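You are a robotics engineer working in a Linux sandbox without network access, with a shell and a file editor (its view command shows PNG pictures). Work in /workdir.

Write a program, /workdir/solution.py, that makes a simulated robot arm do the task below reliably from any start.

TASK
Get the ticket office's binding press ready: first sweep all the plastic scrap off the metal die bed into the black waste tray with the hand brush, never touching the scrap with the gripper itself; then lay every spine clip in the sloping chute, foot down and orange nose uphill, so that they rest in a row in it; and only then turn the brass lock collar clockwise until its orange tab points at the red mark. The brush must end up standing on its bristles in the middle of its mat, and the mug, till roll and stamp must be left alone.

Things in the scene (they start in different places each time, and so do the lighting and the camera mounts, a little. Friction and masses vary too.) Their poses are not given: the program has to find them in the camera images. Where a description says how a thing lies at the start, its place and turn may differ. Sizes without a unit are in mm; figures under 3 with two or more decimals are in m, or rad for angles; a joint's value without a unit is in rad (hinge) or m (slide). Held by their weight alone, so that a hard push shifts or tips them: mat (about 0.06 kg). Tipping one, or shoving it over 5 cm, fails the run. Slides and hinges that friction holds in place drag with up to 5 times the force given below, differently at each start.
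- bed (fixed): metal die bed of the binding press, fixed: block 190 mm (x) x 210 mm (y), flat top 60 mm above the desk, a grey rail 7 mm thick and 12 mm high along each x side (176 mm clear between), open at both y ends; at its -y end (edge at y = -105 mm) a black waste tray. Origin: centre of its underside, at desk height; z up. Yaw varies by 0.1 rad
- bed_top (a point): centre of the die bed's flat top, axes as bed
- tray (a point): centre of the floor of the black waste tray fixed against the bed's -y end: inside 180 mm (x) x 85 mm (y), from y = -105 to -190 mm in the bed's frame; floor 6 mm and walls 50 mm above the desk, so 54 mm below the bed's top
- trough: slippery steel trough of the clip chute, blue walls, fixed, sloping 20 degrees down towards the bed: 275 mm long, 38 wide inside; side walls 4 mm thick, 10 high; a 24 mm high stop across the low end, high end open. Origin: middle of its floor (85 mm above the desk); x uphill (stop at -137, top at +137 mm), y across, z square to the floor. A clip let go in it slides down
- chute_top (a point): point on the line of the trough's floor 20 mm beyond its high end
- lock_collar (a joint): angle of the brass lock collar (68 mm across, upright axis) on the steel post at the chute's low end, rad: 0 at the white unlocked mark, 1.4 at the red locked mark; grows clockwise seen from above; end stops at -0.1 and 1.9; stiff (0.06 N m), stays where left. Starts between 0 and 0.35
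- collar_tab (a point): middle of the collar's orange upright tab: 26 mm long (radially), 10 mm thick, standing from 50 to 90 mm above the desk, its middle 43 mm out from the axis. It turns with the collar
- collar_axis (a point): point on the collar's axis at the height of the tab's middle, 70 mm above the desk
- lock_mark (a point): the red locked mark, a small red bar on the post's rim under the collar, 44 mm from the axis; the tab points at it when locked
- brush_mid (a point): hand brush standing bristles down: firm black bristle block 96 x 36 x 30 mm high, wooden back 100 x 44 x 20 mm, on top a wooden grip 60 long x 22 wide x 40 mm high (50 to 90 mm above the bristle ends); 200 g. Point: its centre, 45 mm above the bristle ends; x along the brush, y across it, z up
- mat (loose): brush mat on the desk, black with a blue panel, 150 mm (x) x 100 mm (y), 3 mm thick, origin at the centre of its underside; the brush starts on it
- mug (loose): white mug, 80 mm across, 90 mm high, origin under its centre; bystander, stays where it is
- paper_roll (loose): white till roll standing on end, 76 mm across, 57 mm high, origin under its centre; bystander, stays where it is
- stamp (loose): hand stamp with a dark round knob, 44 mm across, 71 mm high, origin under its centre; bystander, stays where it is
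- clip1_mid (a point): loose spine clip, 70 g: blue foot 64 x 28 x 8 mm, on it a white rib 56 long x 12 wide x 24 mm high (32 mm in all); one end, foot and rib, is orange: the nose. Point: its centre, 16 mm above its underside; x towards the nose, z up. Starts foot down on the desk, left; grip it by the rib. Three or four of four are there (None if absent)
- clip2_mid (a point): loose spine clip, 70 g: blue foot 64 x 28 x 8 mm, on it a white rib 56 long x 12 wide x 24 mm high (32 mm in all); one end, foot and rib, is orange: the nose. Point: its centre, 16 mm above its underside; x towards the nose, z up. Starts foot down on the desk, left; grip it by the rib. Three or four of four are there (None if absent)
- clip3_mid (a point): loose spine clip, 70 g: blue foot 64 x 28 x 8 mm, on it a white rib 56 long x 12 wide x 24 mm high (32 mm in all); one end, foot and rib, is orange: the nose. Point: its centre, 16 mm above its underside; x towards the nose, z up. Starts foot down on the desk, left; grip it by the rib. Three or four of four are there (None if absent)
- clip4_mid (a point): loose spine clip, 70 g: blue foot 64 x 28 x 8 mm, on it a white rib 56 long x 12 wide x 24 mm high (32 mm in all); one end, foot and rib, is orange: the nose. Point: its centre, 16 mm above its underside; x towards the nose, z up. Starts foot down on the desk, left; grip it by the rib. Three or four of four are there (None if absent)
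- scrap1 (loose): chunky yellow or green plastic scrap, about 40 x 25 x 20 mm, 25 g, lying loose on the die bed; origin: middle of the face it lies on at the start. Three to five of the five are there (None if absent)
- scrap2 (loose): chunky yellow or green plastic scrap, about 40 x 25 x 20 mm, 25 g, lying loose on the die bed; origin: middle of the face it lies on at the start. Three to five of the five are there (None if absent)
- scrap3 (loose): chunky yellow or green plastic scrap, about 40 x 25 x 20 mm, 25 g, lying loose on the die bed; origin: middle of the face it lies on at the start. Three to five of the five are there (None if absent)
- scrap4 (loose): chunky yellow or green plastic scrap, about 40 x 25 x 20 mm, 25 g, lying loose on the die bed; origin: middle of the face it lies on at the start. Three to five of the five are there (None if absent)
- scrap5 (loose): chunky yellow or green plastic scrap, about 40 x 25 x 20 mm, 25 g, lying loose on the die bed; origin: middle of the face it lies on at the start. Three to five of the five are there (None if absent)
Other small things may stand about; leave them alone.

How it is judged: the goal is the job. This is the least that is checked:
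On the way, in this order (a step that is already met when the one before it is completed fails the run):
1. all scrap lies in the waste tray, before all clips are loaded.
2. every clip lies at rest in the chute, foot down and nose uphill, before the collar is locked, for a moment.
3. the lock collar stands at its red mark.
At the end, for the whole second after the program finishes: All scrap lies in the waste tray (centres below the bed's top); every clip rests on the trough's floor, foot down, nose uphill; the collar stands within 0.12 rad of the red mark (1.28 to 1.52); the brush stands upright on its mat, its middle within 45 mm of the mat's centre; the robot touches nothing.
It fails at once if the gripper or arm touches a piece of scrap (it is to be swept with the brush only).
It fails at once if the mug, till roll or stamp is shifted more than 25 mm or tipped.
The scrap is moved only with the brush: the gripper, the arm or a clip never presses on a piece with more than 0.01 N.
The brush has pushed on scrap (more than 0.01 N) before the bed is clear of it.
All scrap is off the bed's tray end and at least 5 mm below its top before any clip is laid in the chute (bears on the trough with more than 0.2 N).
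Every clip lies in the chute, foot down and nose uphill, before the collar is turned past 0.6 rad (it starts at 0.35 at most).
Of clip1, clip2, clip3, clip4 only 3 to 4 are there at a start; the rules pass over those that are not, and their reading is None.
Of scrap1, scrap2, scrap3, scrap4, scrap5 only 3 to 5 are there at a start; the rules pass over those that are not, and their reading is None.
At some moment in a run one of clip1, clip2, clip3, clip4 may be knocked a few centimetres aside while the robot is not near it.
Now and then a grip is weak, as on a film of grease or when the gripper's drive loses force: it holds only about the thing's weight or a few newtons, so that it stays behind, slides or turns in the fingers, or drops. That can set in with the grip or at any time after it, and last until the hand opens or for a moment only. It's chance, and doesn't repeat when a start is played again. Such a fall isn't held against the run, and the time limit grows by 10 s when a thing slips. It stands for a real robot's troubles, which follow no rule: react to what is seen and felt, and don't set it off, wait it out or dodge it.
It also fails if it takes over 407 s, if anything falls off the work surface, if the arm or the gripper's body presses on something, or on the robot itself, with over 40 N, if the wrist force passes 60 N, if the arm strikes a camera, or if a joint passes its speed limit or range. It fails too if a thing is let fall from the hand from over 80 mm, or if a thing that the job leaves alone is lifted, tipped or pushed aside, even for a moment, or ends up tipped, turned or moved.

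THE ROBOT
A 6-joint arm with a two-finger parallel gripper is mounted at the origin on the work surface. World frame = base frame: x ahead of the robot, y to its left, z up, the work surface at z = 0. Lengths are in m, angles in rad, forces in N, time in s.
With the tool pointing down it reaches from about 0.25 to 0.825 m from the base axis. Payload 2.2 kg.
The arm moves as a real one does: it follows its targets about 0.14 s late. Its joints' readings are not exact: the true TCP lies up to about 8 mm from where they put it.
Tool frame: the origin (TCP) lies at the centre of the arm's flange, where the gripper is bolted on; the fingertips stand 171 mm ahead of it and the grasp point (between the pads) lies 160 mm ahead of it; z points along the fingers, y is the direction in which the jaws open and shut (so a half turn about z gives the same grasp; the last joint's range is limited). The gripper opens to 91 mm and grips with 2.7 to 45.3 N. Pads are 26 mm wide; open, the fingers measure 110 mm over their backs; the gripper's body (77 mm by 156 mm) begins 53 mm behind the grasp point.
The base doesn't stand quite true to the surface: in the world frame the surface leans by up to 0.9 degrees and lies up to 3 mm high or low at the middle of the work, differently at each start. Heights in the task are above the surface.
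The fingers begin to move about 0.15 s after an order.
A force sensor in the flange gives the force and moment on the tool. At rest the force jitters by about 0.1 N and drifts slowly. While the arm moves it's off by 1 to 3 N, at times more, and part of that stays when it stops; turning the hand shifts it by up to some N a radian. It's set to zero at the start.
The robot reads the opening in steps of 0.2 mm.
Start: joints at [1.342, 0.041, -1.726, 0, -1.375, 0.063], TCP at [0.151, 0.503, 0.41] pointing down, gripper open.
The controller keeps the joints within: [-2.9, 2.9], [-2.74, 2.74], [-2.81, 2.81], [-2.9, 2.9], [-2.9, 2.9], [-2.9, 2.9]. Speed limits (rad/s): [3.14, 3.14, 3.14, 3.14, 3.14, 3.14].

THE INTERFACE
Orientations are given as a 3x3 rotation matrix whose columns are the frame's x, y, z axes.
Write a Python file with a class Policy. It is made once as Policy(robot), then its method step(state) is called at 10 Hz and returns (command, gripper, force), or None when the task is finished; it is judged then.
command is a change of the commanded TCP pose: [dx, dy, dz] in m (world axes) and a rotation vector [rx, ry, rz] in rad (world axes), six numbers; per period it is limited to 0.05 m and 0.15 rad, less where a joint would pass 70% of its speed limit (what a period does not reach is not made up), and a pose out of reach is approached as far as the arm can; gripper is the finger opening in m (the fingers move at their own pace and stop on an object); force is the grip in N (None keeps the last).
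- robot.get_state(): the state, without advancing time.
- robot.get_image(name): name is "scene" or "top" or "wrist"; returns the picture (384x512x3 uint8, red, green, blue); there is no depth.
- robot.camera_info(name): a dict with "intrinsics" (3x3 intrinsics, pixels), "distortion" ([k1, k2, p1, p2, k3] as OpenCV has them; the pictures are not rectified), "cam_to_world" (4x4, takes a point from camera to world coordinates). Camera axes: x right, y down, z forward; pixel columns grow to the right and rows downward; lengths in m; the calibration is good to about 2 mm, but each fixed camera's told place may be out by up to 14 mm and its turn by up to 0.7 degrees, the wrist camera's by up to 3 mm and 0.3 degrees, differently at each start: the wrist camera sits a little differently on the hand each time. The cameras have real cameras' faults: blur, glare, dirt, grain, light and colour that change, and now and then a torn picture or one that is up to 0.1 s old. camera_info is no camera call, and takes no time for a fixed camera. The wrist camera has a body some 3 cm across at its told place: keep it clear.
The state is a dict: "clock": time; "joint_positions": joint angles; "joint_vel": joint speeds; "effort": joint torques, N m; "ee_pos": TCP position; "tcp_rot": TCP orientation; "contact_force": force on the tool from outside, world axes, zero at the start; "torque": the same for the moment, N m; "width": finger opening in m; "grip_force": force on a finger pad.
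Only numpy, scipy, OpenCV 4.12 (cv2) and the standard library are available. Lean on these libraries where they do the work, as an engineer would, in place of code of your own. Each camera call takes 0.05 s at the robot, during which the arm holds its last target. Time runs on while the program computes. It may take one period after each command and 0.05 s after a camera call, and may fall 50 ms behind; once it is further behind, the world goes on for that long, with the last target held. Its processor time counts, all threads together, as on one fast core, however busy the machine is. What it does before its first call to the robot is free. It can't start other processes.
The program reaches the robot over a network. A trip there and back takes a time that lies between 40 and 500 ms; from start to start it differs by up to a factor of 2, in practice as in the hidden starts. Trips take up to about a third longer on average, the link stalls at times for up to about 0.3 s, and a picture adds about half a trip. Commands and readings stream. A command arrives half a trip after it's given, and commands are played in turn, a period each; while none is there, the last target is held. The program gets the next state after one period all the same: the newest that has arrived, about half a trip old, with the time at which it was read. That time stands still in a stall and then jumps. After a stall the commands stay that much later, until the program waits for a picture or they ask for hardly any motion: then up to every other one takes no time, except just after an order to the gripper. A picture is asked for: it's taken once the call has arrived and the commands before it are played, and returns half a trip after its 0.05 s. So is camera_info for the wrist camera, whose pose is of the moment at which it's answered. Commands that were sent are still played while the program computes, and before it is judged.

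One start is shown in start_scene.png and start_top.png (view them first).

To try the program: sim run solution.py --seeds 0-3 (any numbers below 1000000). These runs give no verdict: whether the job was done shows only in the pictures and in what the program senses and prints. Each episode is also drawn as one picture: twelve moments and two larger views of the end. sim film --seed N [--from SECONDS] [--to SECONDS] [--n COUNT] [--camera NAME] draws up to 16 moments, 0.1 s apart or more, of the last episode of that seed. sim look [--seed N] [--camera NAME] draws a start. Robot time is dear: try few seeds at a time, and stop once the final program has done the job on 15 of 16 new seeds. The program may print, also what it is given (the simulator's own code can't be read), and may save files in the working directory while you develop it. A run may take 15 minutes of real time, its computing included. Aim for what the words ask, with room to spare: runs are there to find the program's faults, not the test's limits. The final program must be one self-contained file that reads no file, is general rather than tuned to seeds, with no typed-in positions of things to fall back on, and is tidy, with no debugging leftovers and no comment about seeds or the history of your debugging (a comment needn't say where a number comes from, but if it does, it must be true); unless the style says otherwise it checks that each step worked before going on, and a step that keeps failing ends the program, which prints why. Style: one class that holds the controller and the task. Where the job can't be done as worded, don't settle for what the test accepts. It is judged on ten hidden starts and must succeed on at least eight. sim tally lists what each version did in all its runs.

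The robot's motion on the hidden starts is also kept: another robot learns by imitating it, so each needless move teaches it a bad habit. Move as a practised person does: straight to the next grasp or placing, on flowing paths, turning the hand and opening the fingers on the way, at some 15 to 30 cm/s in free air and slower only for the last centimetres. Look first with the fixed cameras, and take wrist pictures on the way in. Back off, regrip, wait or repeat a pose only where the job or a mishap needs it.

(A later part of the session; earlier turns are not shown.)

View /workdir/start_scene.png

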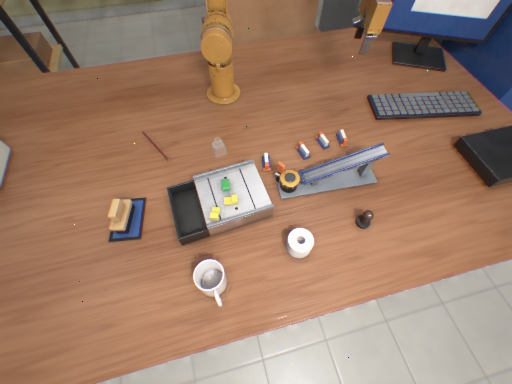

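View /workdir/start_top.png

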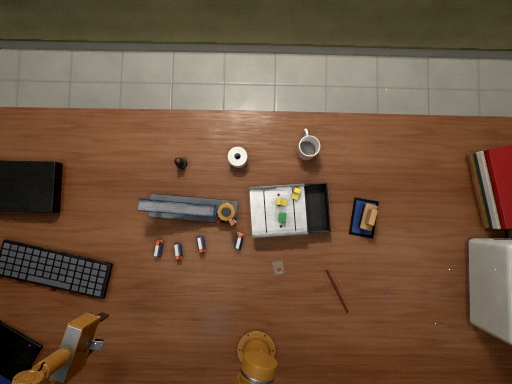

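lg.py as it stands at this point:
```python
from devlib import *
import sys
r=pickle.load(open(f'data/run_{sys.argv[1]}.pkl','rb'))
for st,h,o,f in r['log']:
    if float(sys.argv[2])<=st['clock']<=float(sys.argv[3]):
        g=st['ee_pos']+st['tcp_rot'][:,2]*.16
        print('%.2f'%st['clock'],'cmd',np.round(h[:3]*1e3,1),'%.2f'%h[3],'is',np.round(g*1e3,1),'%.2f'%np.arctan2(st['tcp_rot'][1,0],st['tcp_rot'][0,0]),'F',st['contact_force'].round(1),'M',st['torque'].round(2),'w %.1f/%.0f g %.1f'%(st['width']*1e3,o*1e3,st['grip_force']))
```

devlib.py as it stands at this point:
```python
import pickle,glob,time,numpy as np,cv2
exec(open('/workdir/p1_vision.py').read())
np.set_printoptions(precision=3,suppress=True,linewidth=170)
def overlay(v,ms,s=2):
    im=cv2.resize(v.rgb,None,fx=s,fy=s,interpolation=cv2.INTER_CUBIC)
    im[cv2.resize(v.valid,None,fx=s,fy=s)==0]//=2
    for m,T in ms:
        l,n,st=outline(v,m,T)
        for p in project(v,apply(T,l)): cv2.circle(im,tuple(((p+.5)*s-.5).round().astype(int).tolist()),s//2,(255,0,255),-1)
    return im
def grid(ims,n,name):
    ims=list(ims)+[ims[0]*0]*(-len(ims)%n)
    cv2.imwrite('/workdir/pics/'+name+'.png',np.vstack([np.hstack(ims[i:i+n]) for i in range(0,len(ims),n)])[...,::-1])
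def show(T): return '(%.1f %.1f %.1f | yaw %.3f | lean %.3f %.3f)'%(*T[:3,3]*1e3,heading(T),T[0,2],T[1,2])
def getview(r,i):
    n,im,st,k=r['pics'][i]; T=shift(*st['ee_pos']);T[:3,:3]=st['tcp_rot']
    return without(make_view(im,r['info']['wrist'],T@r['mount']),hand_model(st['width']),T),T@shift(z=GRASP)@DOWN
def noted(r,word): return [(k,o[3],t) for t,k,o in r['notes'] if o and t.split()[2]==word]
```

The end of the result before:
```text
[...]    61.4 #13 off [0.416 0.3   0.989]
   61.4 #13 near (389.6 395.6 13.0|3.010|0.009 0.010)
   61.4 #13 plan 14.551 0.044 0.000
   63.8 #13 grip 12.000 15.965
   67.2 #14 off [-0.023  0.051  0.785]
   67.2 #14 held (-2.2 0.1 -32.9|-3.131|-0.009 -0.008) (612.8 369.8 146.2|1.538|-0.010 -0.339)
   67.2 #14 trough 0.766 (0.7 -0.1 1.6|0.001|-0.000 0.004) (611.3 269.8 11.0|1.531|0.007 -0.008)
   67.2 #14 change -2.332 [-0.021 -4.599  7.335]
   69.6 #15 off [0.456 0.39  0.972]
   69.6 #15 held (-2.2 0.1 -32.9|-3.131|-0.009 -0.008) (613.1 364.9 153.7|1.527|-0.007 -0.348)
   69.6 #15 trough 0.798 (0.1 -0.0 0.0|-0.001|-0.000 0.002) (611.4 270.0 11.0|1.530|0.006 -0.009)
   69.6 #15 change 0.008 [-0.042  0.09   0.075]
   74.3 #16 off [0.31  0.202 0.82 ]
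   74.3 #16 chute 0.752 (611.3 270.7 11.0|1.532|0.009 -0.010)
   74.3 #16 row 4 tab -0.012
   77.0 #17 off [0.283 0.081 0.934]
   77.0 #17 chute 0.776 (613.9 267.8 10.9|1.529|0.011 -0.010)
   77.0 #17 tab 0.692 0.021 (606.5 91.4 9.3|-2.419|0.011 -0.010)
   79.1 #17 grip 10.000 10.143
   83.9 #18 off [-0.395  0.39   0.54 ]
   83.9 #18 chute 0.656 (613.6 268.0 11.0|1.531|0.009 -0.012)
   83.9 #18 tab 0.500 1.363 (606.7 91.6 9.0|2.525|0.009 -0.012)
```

```bash
cd /workdir; python3 lg.py 5 12 21 | cut -c1-150;  python3 lg.py 6 63.5 67.5 | cut -c1-150; python3 lg.py 6 79 83 | cut -c1-150;python3 - <<'E'
from devlib import *
r=pickle.load(open('data/run_6.pkl','rb'));ims=[]
for k,T,t in noted(r,'held'):
    v,H=getview(r,k); ims.append(overlay(v,[(LOADED_CLIP,T)],4)[600:1500,950:1400])
grid(ims,5,'a')
E
```

View /workdir/pics/a.png

View /workdir/pics/run_6.png

```text
12.03 cmd [ 502.1 -402.2   81.4] -0.05 is [ 502.6 -402.    73.1] -0.05 F [ 3.7 -1.8  1.1] M [-0.14 -0.22 -0.11] w 22.0/0 g 19.9
12.16 cmd [ 502.1 -402.2   95.3] -0.05 is [ 502.6 -402.    73.1] -0.05 F [ 3.6 -1.8  0.9] M [-0.14 -0.22 -0.12] w 22.0/0 g 19.9
12.25 cmd [ 502.4 -400.6  114.5] -0.05 is [ 502.6 -402.    73.1] -0.05 F [ 3.7 -1.7  0.8] M [-0.14 -0.22 -0.11] w 22.0/0 g 19.9
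12.35 cmd [ 503.3 -395.2  134.7] -0.05 is [ 502.6 -402.    73.1] -0.05 F [ 3.5 -1.6  0.7] M [-0.14 -0.22 -0.1 ] w 22.0/0 g 19.9
12.44 cmd [ 505.2 -383.6  151.3] -0.05 is [ 502.6 -402.    73.1] -0.05 F [ 3.7 -1.7  0.9] M [-0.13 -0.22 -0.11] w 22.0/0 g 19.9
12.56 cmd [ 508.3 -365.2  161.4] -0.05 is [ 502.6 -402.    73.1] -0.05 F [ 3.6 -1.6  0.8] M [-0.13 -0.21 -0.11] w 22.0/0 g 19.9
12.63 cmd [ 512.3 -341.7  166.6] -0.05 is [ 502.6 -402.    73.1] -0.05 F [ 4.  -2.   0.7] M [-0.19 -0.28 -0.11] w 22.0/0 g 19.9
12.76 cmd [ 516.7 -315.1  169. ] -0.05 is [ 499.1 -399.4   77.8] -0.05 F [ 4.3 -1.2 -3. ] M [-0.13 -0.25 -0.08] w 22.0/0 g 19.9
12.84 cmd [ 521.3 -287.9  170.7] -0.05 is [ 498.  -398.4   89.1] -0.05 F [ 3.5 -0.8 -3.9] M [-0.09 -0.22 -0.1 ] w 22.0/0 g 19.9
12.96 cmd [ 525.5 -260.7  172.3] -0.05 is [ 500.9 -397.5  114.3] -0.05 F [ 4.  -3.4 -2.7] M [-0.19 -0.31 -0.11] w 22.0/0 g 19.9
13.05 cmd [ 529.1 -233.4  173.7] -0.05 is [ 502.7 -392.1  132.8] -0.05 F [ 3.3 -1.5 -2.8] M [-0.17 -0.25 -0.1 ] w 22.0/0 g 19.9
13.15 cmd [ 531.6 -206.   174.7] -0.05 is [ 506.5 -381.1  151. ] -0.05 F [ 2.6 -1.1 -3.4] M [-0.2  -0.19 -0.08] w 22.0/0 g 19.9
13.20 cmd [ 532.8 -178.5  175.3] -0.05 is [ 510.2 -373.9  159.7] -0.05 F [ 4.  -1.6 -3.3] M [-0.25 -0.32 -0.11] w 22.0/0 g 19.9
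13.36 cmd [ 533.  -150.9  175.5] -0.05 is [ 517.2 -338.3  171.5] -0.05 F [ 3.9 -0.8 -2.6] M [-0.14 -0.26 -0.12] w 22.0/0 g 19.9
13.46 cmd [ 532.6 -123.3  175.5] -0.05 is [ 521.3 -311.6  173.8] -0.05 F [ 3.9 -0.7 -1.5] M [-0.11 -0.25 -0.11] w 22.0/0 g 19.9
13.56 cmd [532.  -95.6 175.5] -0.05 is [ 525.3 -284.   175.6] -0.05 F [ 3. -2. -0.] M [-0.12 -0.26 -0.1 ] w 22.0/0 g 19.9
13.66 cmd [531.4 -68.3 175.3] -0.05 is [ 529.1 -256.4  177.2] -0.05 F [ 3.7 -2.5 -2.6] M [-0.15 -0.26 -0.09] w 22.0/0 g 19.9
13.73 cmd [530.7 -43.5 173.7] -0.05 is [ 531.4 -235.7  178.2] -0.05 F [ 5.  -3.2 -2.7] M [-0.15 -0.28 -0.09] w 22.0/0 g 19.9
13.86 cmd [529.6 -23.5 169.6] -0.05 is [ 533.9 -201.1  179.4] -0.05 F [ 3.6 -2.  -1.8] M [-0.12 -0.26 -0.1 ] w 22.0/0 g 19.9
13.96 cmd [527.9 -10.4 162.7] -0.05 is [ 534.7 -173.4  180. ] -0.05 F [ 4.5 -1.4 -1.9] M [-0.11 -0.26 -0.1 ] w 22.0/0 g 19.9
14.05 cmd [525.6  -4.7 154.3] -0.05 is [ 534.9 -148.   180.2] -0.05 F [ 4.1 -2.2 -3.4] M [-0.14 -0.28 -0.1 ] w 22.0/0 g 19.9
14.14 cmd [522.5  -5.3 146.7] -0.05 is [ 534.5 -122.6  180.3] -0.05 F [ 2.2 -1.4 -1.9] M [-0.15 -0.26 -0.09] w 22.0/0 g 19.9
14.20 cmd [519.  -10.9 141.3] -0.05 is [ 534.2 -106.5  180.3] -0.05 F [ 4.2 -0.7 -2.5] M [-0.14 -0.27 -0.1 ] w 22.0/0 g 19.9
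14.35 cmd [515.5 -19.8 138.6] -0.05 is [533.2 -65.9 179.8] -0.05 F [ 4.3 -1.9 -3.2] M [-0.11 -0.25 -0.1 ] w 22.0/0 g 19.9
14.44 cmd [512.6 -31.2 137.7] -0.05 is [532.4 -43.6 178.2] -0.05 F [ 4.8 -1.3 -1.8] M [-0.09 -0.24 -0.08] w 22.0/0 g 19.9
14.54 cmd [510.6 -44.2 137.5] -0.05 is [531.3 -23.8 174.1] -0.05 F [ 3.5 -1.6 -1.2] M [-0.06 -0.24 -0.09] w 22.0/0 g 19.9
14.65 cmd [509.4 -57.9 137.5] -0.05 is [529.6 -10.2 167.1] -0.05 F [ 4.6 -0.8 -1.7] M [-0.05 -0.27 -0.1 ] w 22.0/0 g 19.9
14.75 cmd [508.6 -71.7 137.5] -0.05 is [526.8  -4.9 159. ] -0.05 F [ 4.2 -0.7 -1.9] M [-0.05 -0.26 -0.1 ] w 22.0/0 g 19.9
14.86 cmd [507.8 -85.5 137.5] -0.05 is [522.9  -4.9 150.2] -0.05 F [ 4.4 -1.2 -2.1] M [-0.   -0.26 -0.11] w 22.0/0 g 19.9
14.94 cmd [507.1 -99.3 137.5] -0.05 is [519.6  -8.4 144.3] -0.05 F [ 3.5 -0.9 -2.9] M [-0.03 -0.22 -0.09] w 22.0/0 g 19.9
15.06 cmd [ 506.4 -113.1  137.5] -0.05 is [515.1 -19.4 138.4] -0.05 F [ 3.8 -0.1 -2.9] M [-0.07 -0.25 -0.1 ] w 22.0/0 g 19.9
15.16 cmd [ 505.7 -126.8  137.5] -0.05 is [512.5 -31.6 137.2] -0.05 F [ 3.8 -0.6 -2.6] M [-0.06 -0.28 -0.13] w 22.0/0 g 19.9
15.26 cmd [ 505.  -139.4  137.7] -0.05 is [510.9 -45.2 137.6] -0.05 F [ 2.9 -0.9 -2.6] M [-0.08 -0.27 -0.12] w 22.0/0 g 19.9
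15.26 cmd [ 504.9 -149.6  139.4] -0.05 is [510.9 -45.2 137.6] -0.05 F [ 2.9 -0.9 -2.6] M [-0.08 -0.27 -0.12] w 22.0/0 g 19.9
15.43 cmd [ 506.1 -155.8  144.4] -0.05 is [508.2 -69.5 137.9] -0.05 F [ 4.5 -0.7 -2.8] M [-0.06 -0.29 -0.12] w 22.0/0 g 19.9
15.55 cmd [ 509.3 -155.6  152.4] -0.05 is [505.8 -85.5 137.8] -0.05 F [ 3.6 -0.9 -2.6] M [-0.07 -0.29 -0.1 ] w 22.0/0 g 19.9
15.62 cmd [ 514.5 -148.   161.7] -0.05 is [504.4 -93.5 137. ] -0.05 F [ 3.2 -1.7 -3.3] M [-0.19 -0.21 -0.1 ] w 22.0/0 g 19.9
15.76 cmd [ 521.2 -132.6  169.4] -0.05 is [ 505.2 -106.   137.5] -0.05 F [ 3.7 -0.3 -3.1] M [-0.   -0.28 -0.11] w 22.0/0 g 19.9
15.85 cmd [ 528.8 -111.1  174. ] -0.05 is [ 505.8 -117.5  137.9] -0.05 F [ 4.7 -1.9 -2.7] M [-0.05 -0.26 -0.11] w 22.0/0 g 19.9
15.93 cmd [536.5 -86.  175.5] -0.05 is [ 505.9 -128.6  138.1] -0.05 F [ 2.8 -1.1 -2.4] M [-0.12 -0.24 -0.12] w 22.0/0 g 20.0
16.04 cmd [544.  -60.4 175. ] -0.05 is [ 506.2 -141.9  138.8] -0.05 F [ 3.7 -1.3 -2.8] M [-0.13 -0.27 -0.1 ] w 22.0/0 g 20.0
16.15 cmd [550.9 -37.8 172.7] -0.05 is [ 506.1 -151.5  141.9] -0.05 F [ 3.7 -3.  -2.3] M [-0.2  -0.22 -0.08] w 22.0/0 g 20.0
16.25 cmd [556.8 -20.5 167.8] -0.05 is [ 507.8 -155.3  147.9] -0.05 F [ 3.5 -3.2 -3.1] M [-0.23 -0.25 -0.09] w 22.0/0 g 20.0
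16.36 cmd [561.4 -10.1 160.4] -0.05 is [ 511.6 -153.7  156.5] -0.06 F [ 3.2 -2.9 -2.1] M [-0.27 -0.22 -0.09] w 22.0/0 g 20.0
16.46 cmd [565.1  -6.7 152.1] -0.05 is [ 517.4 -143.1  164.2] -0.06 F [ 5.1 -2.4 -2.4] M [-0.24 -0.25 -0.1 ] w 22.0/0 g 20.0
16.56 cmd [568.3  -9.1 145. ] -0.05 is [ 524.8 -124.9  170.8] -0.06 F [ 4.3 -2.7 -3.6] M [-0.18 -0.27 -0.1 ] w 22.0/0 g 20.0
16.64 cmd [571.2 -16.  140.5] -0.05 is [ 531.5 -106.2  175.2] -0.05 F [ 3.2 -1.6 -0.7] M [-0.13 -0.26 -0.1 ] w 22.0/0 g 20.0
16.74 cmd [573.6 -25.9 138.4] -0.05 is [539.5 -81.3 177.5] -0.05 F [ 4.2 -1.7 -1.3] M [-0.11 -0.24 -0.09] w 22.0/0 g 20.0
16.83 cmd [575.  -38.1 137.7] -0.05 is [546.  -58.7 176.8] -0.05 F [ 3.7 -2.2 -2. ] M [-0.09 -0.25 -0.09] w 22.0/0 g 20.0
16.96 cmd [575.3 -51.5 137.6] -0.05 is [552.6 -32.3 173.1] -0.05 F [ 4.3 -0.7 -1.7] M [-0.05 -0.29 -0.1 ] w 22.0/0 g 20.0
17.06 cmd [575.  -65.3 137.6] -0.05 is [558.  -17.6 167. ] -0.05 F [ 4.5 -0.9 -1.7] M [-0.05 -0.25 -0.06] w 22.0/0 g 20.0
17.16 cmd [574.3 -79.1 137.6] -0.05 is [562.5  -9.8 158.7] -0.05 F [ 5.3 -1.1 -1.8] M [-0.02 -0.27 -0.1 ] w 22.0/0 g 20.0
17.26 cmd [573.5 -92.9 137.6] -0.05 is [566.   -8.3 150.3] -0.05 F [ 4.5 -2.  -1.6] M [-0.16 -0.26 -0.09] w 22.0/0 g 20.0
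17.36 cmd [ 572.8 -106.7  137.6] -0.05 is [569.2 -10.4 144. ] -0.05 F [ 3.6 -0.8 -1.6] M [-0.01 -0.26 -0.1 ] w 22.0/0 g 20.0
17.44 cmd [ 572.1 -120.5  137.6] -0.05 is [571.6 -16.7 140.9] -0.05 F [ 3.6 -0.9 -2. ] M [-0.08 -0.27 -0.09] w 22.0/0 g 20.0
17.51 cmd [ 571.4 -133.9  137.6] -0.05 is [573.3 -23.7 139.5] -0.05 F [ 4.1 -1.5 -2.4] M [-0.08 -0.28 -0.1 ] w 22.0/0 g 20.0
17.64 cmd [ 570.8 -145.9  137.8] -0.05 is [575.3 -40.8 138.7] -0.05 F [ 3.2 -1.4 -2.4] M [-0.09 -0.28 -0.1 ] w 22.0/0 g 20.0
17.76 cmd [ 569.6 -155.1  140.3] -0.05 is [575.6 -57.1 138.6] -0.05 F [ 4.  -0.8 -4. ] M [-0.08 -0.26 -0.11] w 22.0/0 g 20.0
17.86 cmd [ 567.5 -162.1  145.8] -0.05 is [575.2 -71.1 138.5] -0.05 F [ 3.6 -2.7 -3.4] M [-0.12 -0.28 -0.1 ] w 22.0/0 g 20.0
17.95 cmd [ 563.7 -169.5  154.1] -0.06 is [574.7 -83.9 138.5] -0.05 F [ 4.1 -1.9 -2.7] M [-0.04 -0.25 -0.11] w 22.0/0 g 20.0
18.05 cmd [ 558.5 -180.5  162.8] -0.06 is [574.1 -97.7 138.5] -0.05 F [ 4.4 -0.8 -1.5] M [-0.11 -0.24 -0.08] w 22.0/0 g 20.0
18.14 cmd [ 552.4 -197.6  168.9] -0.08 is [ 573.7 -110.3  138.5] -0.05 F [ 3.8 -1.6 -1.7] M [-0.09 -0.25 -0.09] w 22.0/0 g 20.0
18.24 cmd [ 545.9 -220.1  171.6] -0.09 is [ 573.3 -124.   138.5] -0.05 F [ 3.3 -0.9 -2.4] M [-0.08 -0.27 -0.11] w 22.0/0 g 20.0
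18.35 cmd [ 539.7 -246.   171. ] -0.11 is [ 572.3 -138.   138.6] -0.05 F [ 3.5 -0.6 -2. ] M [-0.1  -0.25 -0.11] w 22.0/0 g 20.0
18.44 cmd [ 533.5 -272.9  169.6] -0.13 is [ 571.1 -148.   139.4] -0.05 F [ 4.6 -1.9 -2.7] M [-0.14 -0.26 -0.1 ] w 22.0/0 g 20.0
18.55 cmd [ 527.3 -299.9  168.1] -0.15 is [ 569.1 -157.4  142.1] -0.05 F [ 4.8 -1.3 -3. ] M [-0.12 -0.26 -0.08] w 22.0/0 g 20.0
18.64 cmd [ 521.1 -326.6  166.5] -0.17 is [ 566.  -163.9  145.6] -0.05 F [ 3.5 -1.1 -3.4] M [-0.1  -0.27 -0.09] w 22.0/0 g 20.0
18.75 cmd [ 515.3 -351.7  162.6] -0.19 is [ 561.7 -173.3  154.9] -0.06 F [ 4.6 -1.5 -2.8] M [-0.07 -0.29 -0.1 ] w 22.0/0 g 20.0
18.86 cmd [ 510.3 -373.5  154.4] -0.20 is [ 556.5 -188.   164.9] -0.07 F [ 3.6  0.1 -2. ] M [-0.02 -0.3  -0.11] w 22.0/0 g 20.0
18.94 cmd [ 506.5 -390.2  141. ] -0.21 is [ 551.6 -203.8  169.8] -0.08 F [ 4.8 -0.3 -2.6] M [-0.06 -0.28 -0.12] w 22.0/0 g 20.0
19.03 cmd [ 504.  -401.2  124.2] -0.22 is [ 546.  -224.8  173.7] -0.10 F [ 3.8  0.2 -2.3] M [-0.04 -0.24 -0.12] w 22.0/0 g 20.0
19.16 cmd [ 502.6 -407.3  107.5] -0.22 is [ 538.5 -257.2  175.6] -0.12 F [ 3.5 -1.8 -2.1] M [-0.1  -0.25 -0.11] w 22.0/0 g 20.0
19.24 cmd [ 502.  -410.1   93.9] -0.22 is [ 533.1 -279.5  174.5] -0.14 F [ 4.8 -1.4 -1.9] M [-0.09 -0.27 -0.13] w 22.0/0 g 20.0
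19.34 cmd [ 501.8 -411.3   84.7] -0.22 is [ 526.7 -306.5  173. ] -0.16 F [ 4.3 -1.  -2.8] M [-0.1  -0.27 -0.13] w 22.0/0 g 18.7
19.45 cmd [ 501.7 -411.5   78.9] -0.22 is [ 520.1 -334.9  170.3] -0.18 F [ 3.7 -2.  -0.6] M [-0.16 -0.27 -0.13] w 22.0/0 g 20.0
19.56 cmd [ 501.7 -411.5   75.4] -0.22 is [ 513.  -360.1  164.6] -0.20 F [ 4.  -2.2 -1.7] M [-0.19 -0.27 -0.12] w 22.0/0 g 20.0
19.62 cmd [ 501.7 -411.5   73.7] -0.22 is [ 509.4 -373.5  158.3] -0.20 F [ 4.3  0.  -2.6] M [-0.14 -0.27 -0.15] w 22.0/0 g 20.0
19.76 cmd [ 501.7 -411.5   73.1] -0.22 is [ 505.4 -394.5  138.3] -0.22 F [ 4.  -1.5 -2.7] M [-0.19 -0.24 -0.11] w 22.0/0 g 20.0
19.85 cmd [ 501.7 -411.5   73.1] -0.22 is [ 503.8 -403.   121.8] -0.22 F [ 4.4 -1.3 -2.1] M [-0.18 -0.25 -0.14] w 22.0/0 g 20.0
19.96 cmd [ 501.7 -411.5   73.1] -0.22 is [ 504.5 -409.6  106.1] -0.22 F [ 3.1 -2.8 -3.2] M [-0.18 -0.24 -0.12] w 22.0/0 g 20.0
20.06 cmd [ 501.7 -411.5   73.1] -0.22 is [ 505.2 -412.5   95.3] -0.22 F [ 3.3 -2.4 -2.9] M [-0.16 -0.28 -0.11] w 22.0/60 g 20.0
20.11 cmd [ 501.7 -411.5   73.1] -0.22 is [ 504.7 -412.6   90.3] -0.22 F [ 3.7 -2.6 -1.6] M [-0.13 -0.29 -0.15] w 22.0/60 g 20.0
20.25 cmd [ 501.7 -411.5   73.1] -0.22 is [ 503.2 -412.    80.3] -0.22 F [ 4.2 -2.  -2.3] M [-0.15 -0.26 -0.12] w 22.0/60 g 20.0
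20.36 cmd [ 501.7 -411.5   75.4] -0.22 is [ 503.6 -412.3   79.8] -0.22 F [ 1.8 -0.5 13.8] M [ 0.64  0.35 -0.08] w 22.0/60 g 20.0
20.45 cmd [ 502.6 -412.    83.6] -0.22 is [ 503.6 -412.4   79.7] -0.22 F [-0.1  0.6 14.5] M [ 0.79  0.66 -0.1 ] w 22.0/60 g 20.0
20.53 cmd [ 502.6 -412.    83.6] -0.22 is [ 503.6 -412.4   79.7] -0.22 F [-0.4  0.5 14.6] M [ 0.82  0.73 -0.1 ] w 22.0/60 g 20.0
20.65 cmd [ 502.6 -412.    83.6] -0.22 is [ 503.7 -412.5   79.7] -0.22 F [ 0.9 -1.9  6.7] M [-0.05  0.29 -0.13] w 22.0/60 g 3.3
20.75 cmd [ 502.6 -412.    83.6] -0.22 is [ 503.8 -412.6   76.6] -0.22 F [ 4.3 -2.6  0.1] M [-0.13 -0.27 -0.11] w 29.6/60 g 0.0
20.86 cmd [ 502.6 -412.    83.6] -0.22 is [ 502.8 -411.8   74.6] -0.22 F [ 4.1 -2.1  0.5] M [-0.14 -0.25 -0.11] w 41.2/60 g 0.0
20.93 cmd [ 502.6 -412.    83.6] -0.22 is [ 502.6 -411.7   74.4] -0.22 F [ 4.3 -2.3  0.5] M [-0.16 -0.26 -0.1 ] w 49.4/60 g 0.0
63.60 cmd [389.9 395.9  39. ] -0.13 is [390.3 395.9  40. ] -0.13 F [ 2.7 -5.6  0.5] M [-0.17 -0.08  0.2 ] w 28.4/0 g 0.0
63.70 cmd [389.9 395.9  39. ] -0.13 is [390.3 395.9  39.9] -0.13 F [ 2.7 -5.5  0.5] M [-0.18 -0.09  0.21] w 17.4/0 g 0.0
63.79 cmd [389.9 395.9  41.2] -0.13 is [390.3 395.9  39.9] -0.13 F [ 2.3 -5.   1.7] M [-0.05 -0.02  0.2 ] w 12.0/0 g 16.0
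63.88 cmd [389.9 395.9  47.7] -0.15 is [390.3 395.9  39.9] -0.13 F [ 2.8 -5.2  1.9] M [-0.13 -0.1   0.2 ] w 12.0/0 g 16.0
64.01 cmd [389.9 395.9  60.4] -0.18 is [390.3 395.9  39.9] -0.13 F [ 2.7 -5.4  1.6] M [-0.12 -0.1   0.2 ] w 12.0/0 g 16.0
64.09 cmd [390.  396.   79.1] -0.25 is [390.3 395.9  39.9] -0.13 F [ 2.7 -5.1  1.8] M [-0.12 -0.1   0.2 ] w 12.0/0 g 16.0
64.21 cmd [390.4 395.8 101.2] -0.34 is [390.3 395.9  39.9] -0.13 F [ 2.4 -5.3  1.9] M [-0.12 -0.1   0.21] w 12.0/0 g 16.0
64.28 cmd [393.1 395.  123.1] -0.44 is [390.3 395.9  39.9] -0.13 F [ 2.6 -5.3  1.7] M [-0.12 -0.11  0.2 ] w 12.0/0 g 16.0
64.41 cmd [399.7 393.2 141.1] -0.55 is [390.3 395.9  39.9] -0.13 F [ 2.5 -5.2  1.7] M [-0.11 -0.1   0.2 ] w 12.0/0 g 16.0
64.50 cmd [411.6 389.9 154.5] -0.66 is [390.3 395.9  40.3] -0.14 F [ 1.8 -4.9 -1.7] M [-0.13 -0.08  0.19] w 12.0/0 g 15.9
64.58 cmd [428.3 385.2 163.5] -0.77 is [389.7 394.9  44.9] -0.15 F [ 2.3 -5.1 -1.5] M [-0.15 -0.11  0.21] w 12.0/0 g 15.9
64.70 cmd [448.  379.8 169.8] -0.88 is [389.  394.4  59.8] -0.20 F [ 1.8 -4.3 -1.3] M [-0.15 -0.09  0.2 ] w 12.0/0 g 15.9
64.81 cmd [469.  374.  174.9] -0.99 is [388.5 393.5  79. ] -0.27 F [ 1.4 -5.8 -0.4] M [-0.19 -0.07  0.22] w 12.0/0 g 15.9
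64.90 cmd [490.1 368.2 180. ] -1.10 is [388.3 392.   96.9] -0.35 F [ 3.4 -5.6 -1.9] M [-0.22 -0.07  0.23] w 12.0/0 g 15.9
65.00 cmd [511.1 362.4 185.2] -1.21 is [391.4 391.1 117.4] -0.45 F [ 1.6 -6.5 -2.7] M [-0.26 -0.06  0.24] w 12.0/0 g 15.9
65.08 cmd [532.1 356.5 190.3] -1.32 is [396.5 390.  131.3] -0.53 F [ 0.9 -7.6 -0.5] M [-0.25 -0.03  0.24] w 12.0/0 g 15.9
65.17 cmd [552.3 351.6 194.4] -1.43 is [406.2 387.6 144.7] -0.63 F [-0.1 -7.1 -0.5] M [-0.3  -0.02  0.26] w 12.0/0 g 15.9
65.28 cmd [570.8 348.6 196.3] -1.51 is [424.1 382.8 157.6] -0.75 F [-0.2 -7.3 -2.6] M [-0.34 -0.02  0.26] w 12.0/0 g 15.9
65.38 cmd [586.  348.  195.1] -1.57 is [441.6 378.4 166.3] -0.85 F [ 1.2 -8.9  0.9] M [-0.36 -0.05  0.27] w 12.0/0 g 15.9
65.51 cmd [597.4 349.7 190.9] -1.60 is [468.9 370.9 174. ] -1.00 F [-1.  -7.6 -3. ] M [-0.41 -0.04  0.28] w 12.0/0 g 15.9
65.60 cmd [604.9 352.3 185.6] -1.61 is [488.  365.5 178.6] -1.10 F [-0.9 -7.6 -2.9] M [-0.43 -0.02  0.29] w 12.0/0 g 15.9
65.71 cmd [609.2 354.6 180.6] -1.61 is [510.7 359.3 184.1] -1.22 F [-0.7 -8.2 -2.3] M [-0.42 -0.01  0.28] w 12.0/0 g 15.9
65.76 cmd [611.4 355.9 177.5] -1.61 is [521.1 356.5 186.6] -1.27 F [-1.3 -9.  -0.9] M [-0.47 -0.01  0.3 ] w 12.0/0 g 15.9
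65.90 cmd [612.2 356.4 176.1] -1.61 is [549.8 349.7 192.4] -1.42 F [-1.5 -7.8 -1.8] M [-0.47  0.    0.3 ] w 12.0/0 g 15.9
66.00 cmd [612.5 356.6 175.6] -1.61 is [567.9 346.8 194.1] -1.50 F [-2.9 -8.  -3.2] M [-0.51 -0.01  0.31] w 12.0/0 g 15.9
66.11 cmd [612.5 356.6 175.6] -1.61 is [584.1 346.3 192.5] -1.57 F [-2.2 -7.7 -1.8] M [-0.5  -0.01  0.3 ] w 12.0/0 g 15.9
66.20 cmd [612.5 356.6 175.6] -1.61 is [594.4 347.9 189.1] -1.60 F [-3.2 -8.6 -2.2] M [-0.52 -0.01  0.3 ] w 12.0/0 g 15.9
66.29 cmd [612.5 356.6 175.6] -1.61 is [601.5 350.6 185. ] -1.61 F [-3.  -7.3 -2.1] M [-0.49 -0.    0.29] w 12.0/0 g 15.9
66.40 cmd [612.5 356.6 175.6] -1.61 is [606.1 353.3 180.2] -1.61 F [-2.7 -8.6 -2.6] M [-0.52  0.03  0.31] w 12.0/0 g 15.9
66.51 cmd [611.3 355.7 177.2] -1.61 is [609.6 355.  177.4] -1.61 F [-2.9 -7.3 -2. ] M [-0.48  0.01  0.3 ] w 12.0/0 g 15.9
67.44 cmd [608.1 353.3 181.6] -1.61 is [612.6 356.3 176.3] -1.62 F [-2.4 -7.7 -2. ] M [-0.5   0.01  0.29] w 12.0/0 g 15.9
79.03 cmd [572.9  60.2  92.3] 0.72 is [573.2  60.5  93.2] 0.72 F [ 1.9 -1.2  0.6] M [-0.08 -0.06  0.06] w 17.4/0 g 0.0
79.11 cmd [572.6  60.5  92.3] 0.72 is [573.4  60.2  93.2] 0.72 F [ 3.2 -4.4 -0.6] M [-0.62 -0.28 -0.03] w 10.0/0 g 10.1
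79.21 cmd [572.   61.3  92.3] 0.69 is [573.4  60.2  93.2] 0.72 F [ 1.7 -2.9  0.8] M [-0.44 -0.16 -0.01] w 10.0/0 g 10.0
79.33 cmd [570.8  63.   92.4] 0.65 is [573.4  60.2  93.2] 0.72 F [ 1.6 -2.9  0.9] M [-0.41 -0.17 -0.01] w 10.0/0 g 10.0
79.43 cmd [569.1  65.7  92.4] 0.58 is [573.4  60.2  93.2] 0.72 F [ 1.7 -2.8  1. ] M [-0.42 -0.16 -0.01] w 10.0/0 g 10.0
79.53 cmd [567.2  69.   92.5] 0.49 is [573.4  60.2  93.2] 0.72 F [ 1.7 -2.8  0.9] M [-0.41 -0.15 -0.01] w 10.0/0 g 10.0
79.62 cmd [565.4  72.8  92.5] 0.40 is [573.4  60.2  93.2] 0.72 F [ 1.6 -2.9  0.8] M [-0.42 -0.17 -0.02] w 10.0/0 g 10.0
79.72 cmd [563.9  76.7  92.6] 0.31 is [573.4  60.2  93.2] 0.72 F [ 1.7 -2.9  1. ] M [-0.39 -0.16  0.07] w 10.0/0 g 10.0
79.83 cmd [562.8  80.8  92.6] 0.22 is [573.3  60.2  93.2] 0.71 F [ 1.3 -1.3  4.5] M [ 0.01 -0.13  0.31] w 10.0/0 g 10.0
79.93 cmd [562.1  84.9  92.7] 0.13 is [572.9  60.7  93. ] 0.68 F [-0.  -2.1 11.6] M [-0.23  0.24  0.35] w 10.4/0 g 10.1
80.03 cmd [561.8  89.1  92.7] 0.03 is [571.9  62.   92.9] 0.63 F [-1.  -4.3 14.3] M [-0.5   0.6   0.38] w 10.6/0 g 10.2
80.12 cmd [561.8  93.3  92.8] -0.06 is [570.2  64.2  92.9] 0.56 F [-2.  -5.1 15. ] M [-0.51  0.62  0.38] w 10.8/0 g 10.2
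80.23 cmd [562.3  97.4  92.8] -0.15 is [568.   67.7  93. ] 0.47 F [-1.3 -5.  14.5] M [-0.47  0.6   0.38] w 10.6/0 g 10.2
80.33 cmd [563.1 101.6  92.8] -0.24 is [566.1  71.5  93. ] 0.38 F [-0.7 -4.4 14.8] M [-0.45  0.56  0.39] w 10.6/0 g 10.1
80.43 cmd [564.3 105.6  92.9] -0.33 is [564.5  75.4  93. ] 0.29 F [-1.7 -5.8 13.5] M [-0.5   0.56  0.39] w 10.6/0 g 10.1
80.53 cmd [565.8 109.5  92.9] -0.43 is [563.3  79.4  93. ] 0.20 F [-2.  -5.6 13.4] M [-0.53  0.67  0.4 ] w 10.6/0 g 10.1
80.63 cmd [567.5 112.9  92.9] -0.51 is [562.5  83.6  93. ] 0.11 F [-3.4 -6.5 15.2] M [-0.56  0.94  0.4 ] w 10.6/0 g 10.1
80.68 cmd [569.  115.7  92.9] -0.58 is [562.2  85.7  93. ] 0.06 F [-2.2 -6.  14.2] M [-0.5   0.82  0.39] w 10.4/0 g 10.0
80.81 cmd [570.1 117.5  92.9] -0.63 is [561.9  90.8  93.1] -0.05 F [ 3.5 -6.8 11.4] M [-0.4  -0.21  0.4 ] w 10.6/0 g 10.0
80.92 cmd [570.7 118.4  92.9] -0.65 is [562.   95.2  93.1] -0.15 F [ 7.1 -6.5  8.8] M [-0.43 -1.06  0.42] w 10.6/0 g 10.0
81.03 cmd [570.9 118.7  92.9] -0.66 is [562.7  99.7  93.1] -0.26 F [ 7.2 -6.6 10.3] M [-0.4  -0.96  0.47] w 10.6/0 g 10.0
81.09 cmd [570.9 118.7  92.9] -0.66 is [563.3 102.1  93.1] -0.31 F [ 4.8 -7.4 12.1] M [-0.35 -0.43  0.47] w 10.6/0 g 10.1
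81.20 cmd [570.9 118.7  92.9] -0.66 is [564.8 106.6  93. ] -0.41 F [ 1.  -7.2 14.3] M [-0.36  0.18  0.46] w 10.6/0 g 10.0
81.33 cmd [570.9 118.7  92.9] -0.66 is [566.7 110.9  93.1] -0.51 F [ 0.2 -7.4 14.9] M [-0.39  0.11  0.45] w 10.6/0 g 10.0
81.40 cmd [570.9 118.7  92.9] -0.66 is [567.8 113.   93. ] -0.56 F [ 1.  -7.7 14.2] M [-0.42  0.11  0.44] w 10.4/0 g 10.0
81.53 cmd [570.9 118.7  92.9] -0.66 is [569.3 115.4  93.1] -0.62 F [ 0.4 -9.1 14.4] M [-0.47  0.1   0.45] w 10.4/22 g 10.0
81.63 cmd [570.9 118.7  92.9] -0.66 is [569.8 116.3  93.1] -0.65 F [ 0.4 -9.1 14.1] M [-0.47  0.1   0.46] w 10.4/22 g 10.0
81.72 cmd [570.9 118.7  92.9] -0.66 is [570.  116.6  93.1] -0.66 F [ 0.1 -8.7 14.1] M [-0.47  0.09  0.47] w 10.4/22 g 10.0
81.78 cmd [570.9 118.7  93.4] -0.66 is [570.1 116.6  93.1] -0.66 F [ 0.3 -8.8 14.1] M [-0.45  0.08  0.47] w 10.4/22 g 10.0
81.90 cmd [570.9 118.7  95.4] -0.66 is [570.1 116.7  93.1] -0.66 F [ 0.2 -8.7 14.1] M [-0.44  0.06  0.47] w 10.4/22 g 10.0
82.02 cmd [571.  118.6 100.8] -0.66 is [570.1 116.7  93.1] -0.66 F [ 0.5 -8.4 13.8] M [-0.44  0.05  0.46] w 10.4/22 g 10.0
82.11 cmd [571.1 118.5 111.1] -0.66 is [570.1 116.7  93.1] -0.66 F [ 0.4 -8.5 13.8] M [-0.44  0.07  0.47] w 10.4/22 g 10.0
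82.22 cmd [571.2 118.4 124.8] -0.66 is [569.5 116.6  91.5] -0.66 F [ 0.9 -7.3 -0.8] M [-0.25 -0.04  0.28] w 15.8/22 g 0.0
82.33 cmd [571.4 118.2 139.1] -0.66 is [568.7 117.   90.6] -0.66 F [ 1.4 -7.1  0.1] M [-0.24 -0.06  0.26] w 21.4/22 g 0.0
82.42 cmd [571.5 118.1 150. ] -0.66 is [568.2 117.4  90.5] -0.66 F [ 1.2 -7.1 -0.2] M [-0.23 -0.06  0.26] w 22.0/22 g 0.0
82.53 cmd [571.6 118.1 155.9] -0.66 is [568.8 118.1  91.8] -0.66 F [ 1.9 -7.2 -0.4] M [-0.23 -0.09  0.28] w 22.0/22 g 0.0
82.62 cmd [571.6 118.  157.9] -0.66 is [569.2 118.4  93.5] -0.66 F [ 1.7 -7.1 -1.1] M [-0.23 -0.09  0.26] w 22.0/22 g 0.0
82.71 cmd [571.6 118.  157.9] -0.66 is [569.2 118.5  97.7] -0.66 F [ 0.8 -6.9 -0.2] M [-0.25 -0.04  0.28] w 22.0/22 g 0.0
82.83 cmd [571.6 118.  157.9] -0.66 is [570.2 118.8 112. ] -0.66 F [-0.4 -6.7 -0.6] M [-0.21 -0.06  0.24] w 22.0/22 g 0.0
82.93 cmd [571.6 118.  157.9] -0.66 is [571.2 118.7 127.1] -0.66 F [ 1.5 -7.5 -0.5] M [-0.23 -0.08  0.26] w 22.0/22 g 0.0
82.98 cmd [571.6 118.  157.9] -0.66 is [571.6 118.7 134.5] -0.66 F [ 1.6 -8.3  0.5] M [-0.24 -0.07  0.27] w 22.0/22 g 0.0
```

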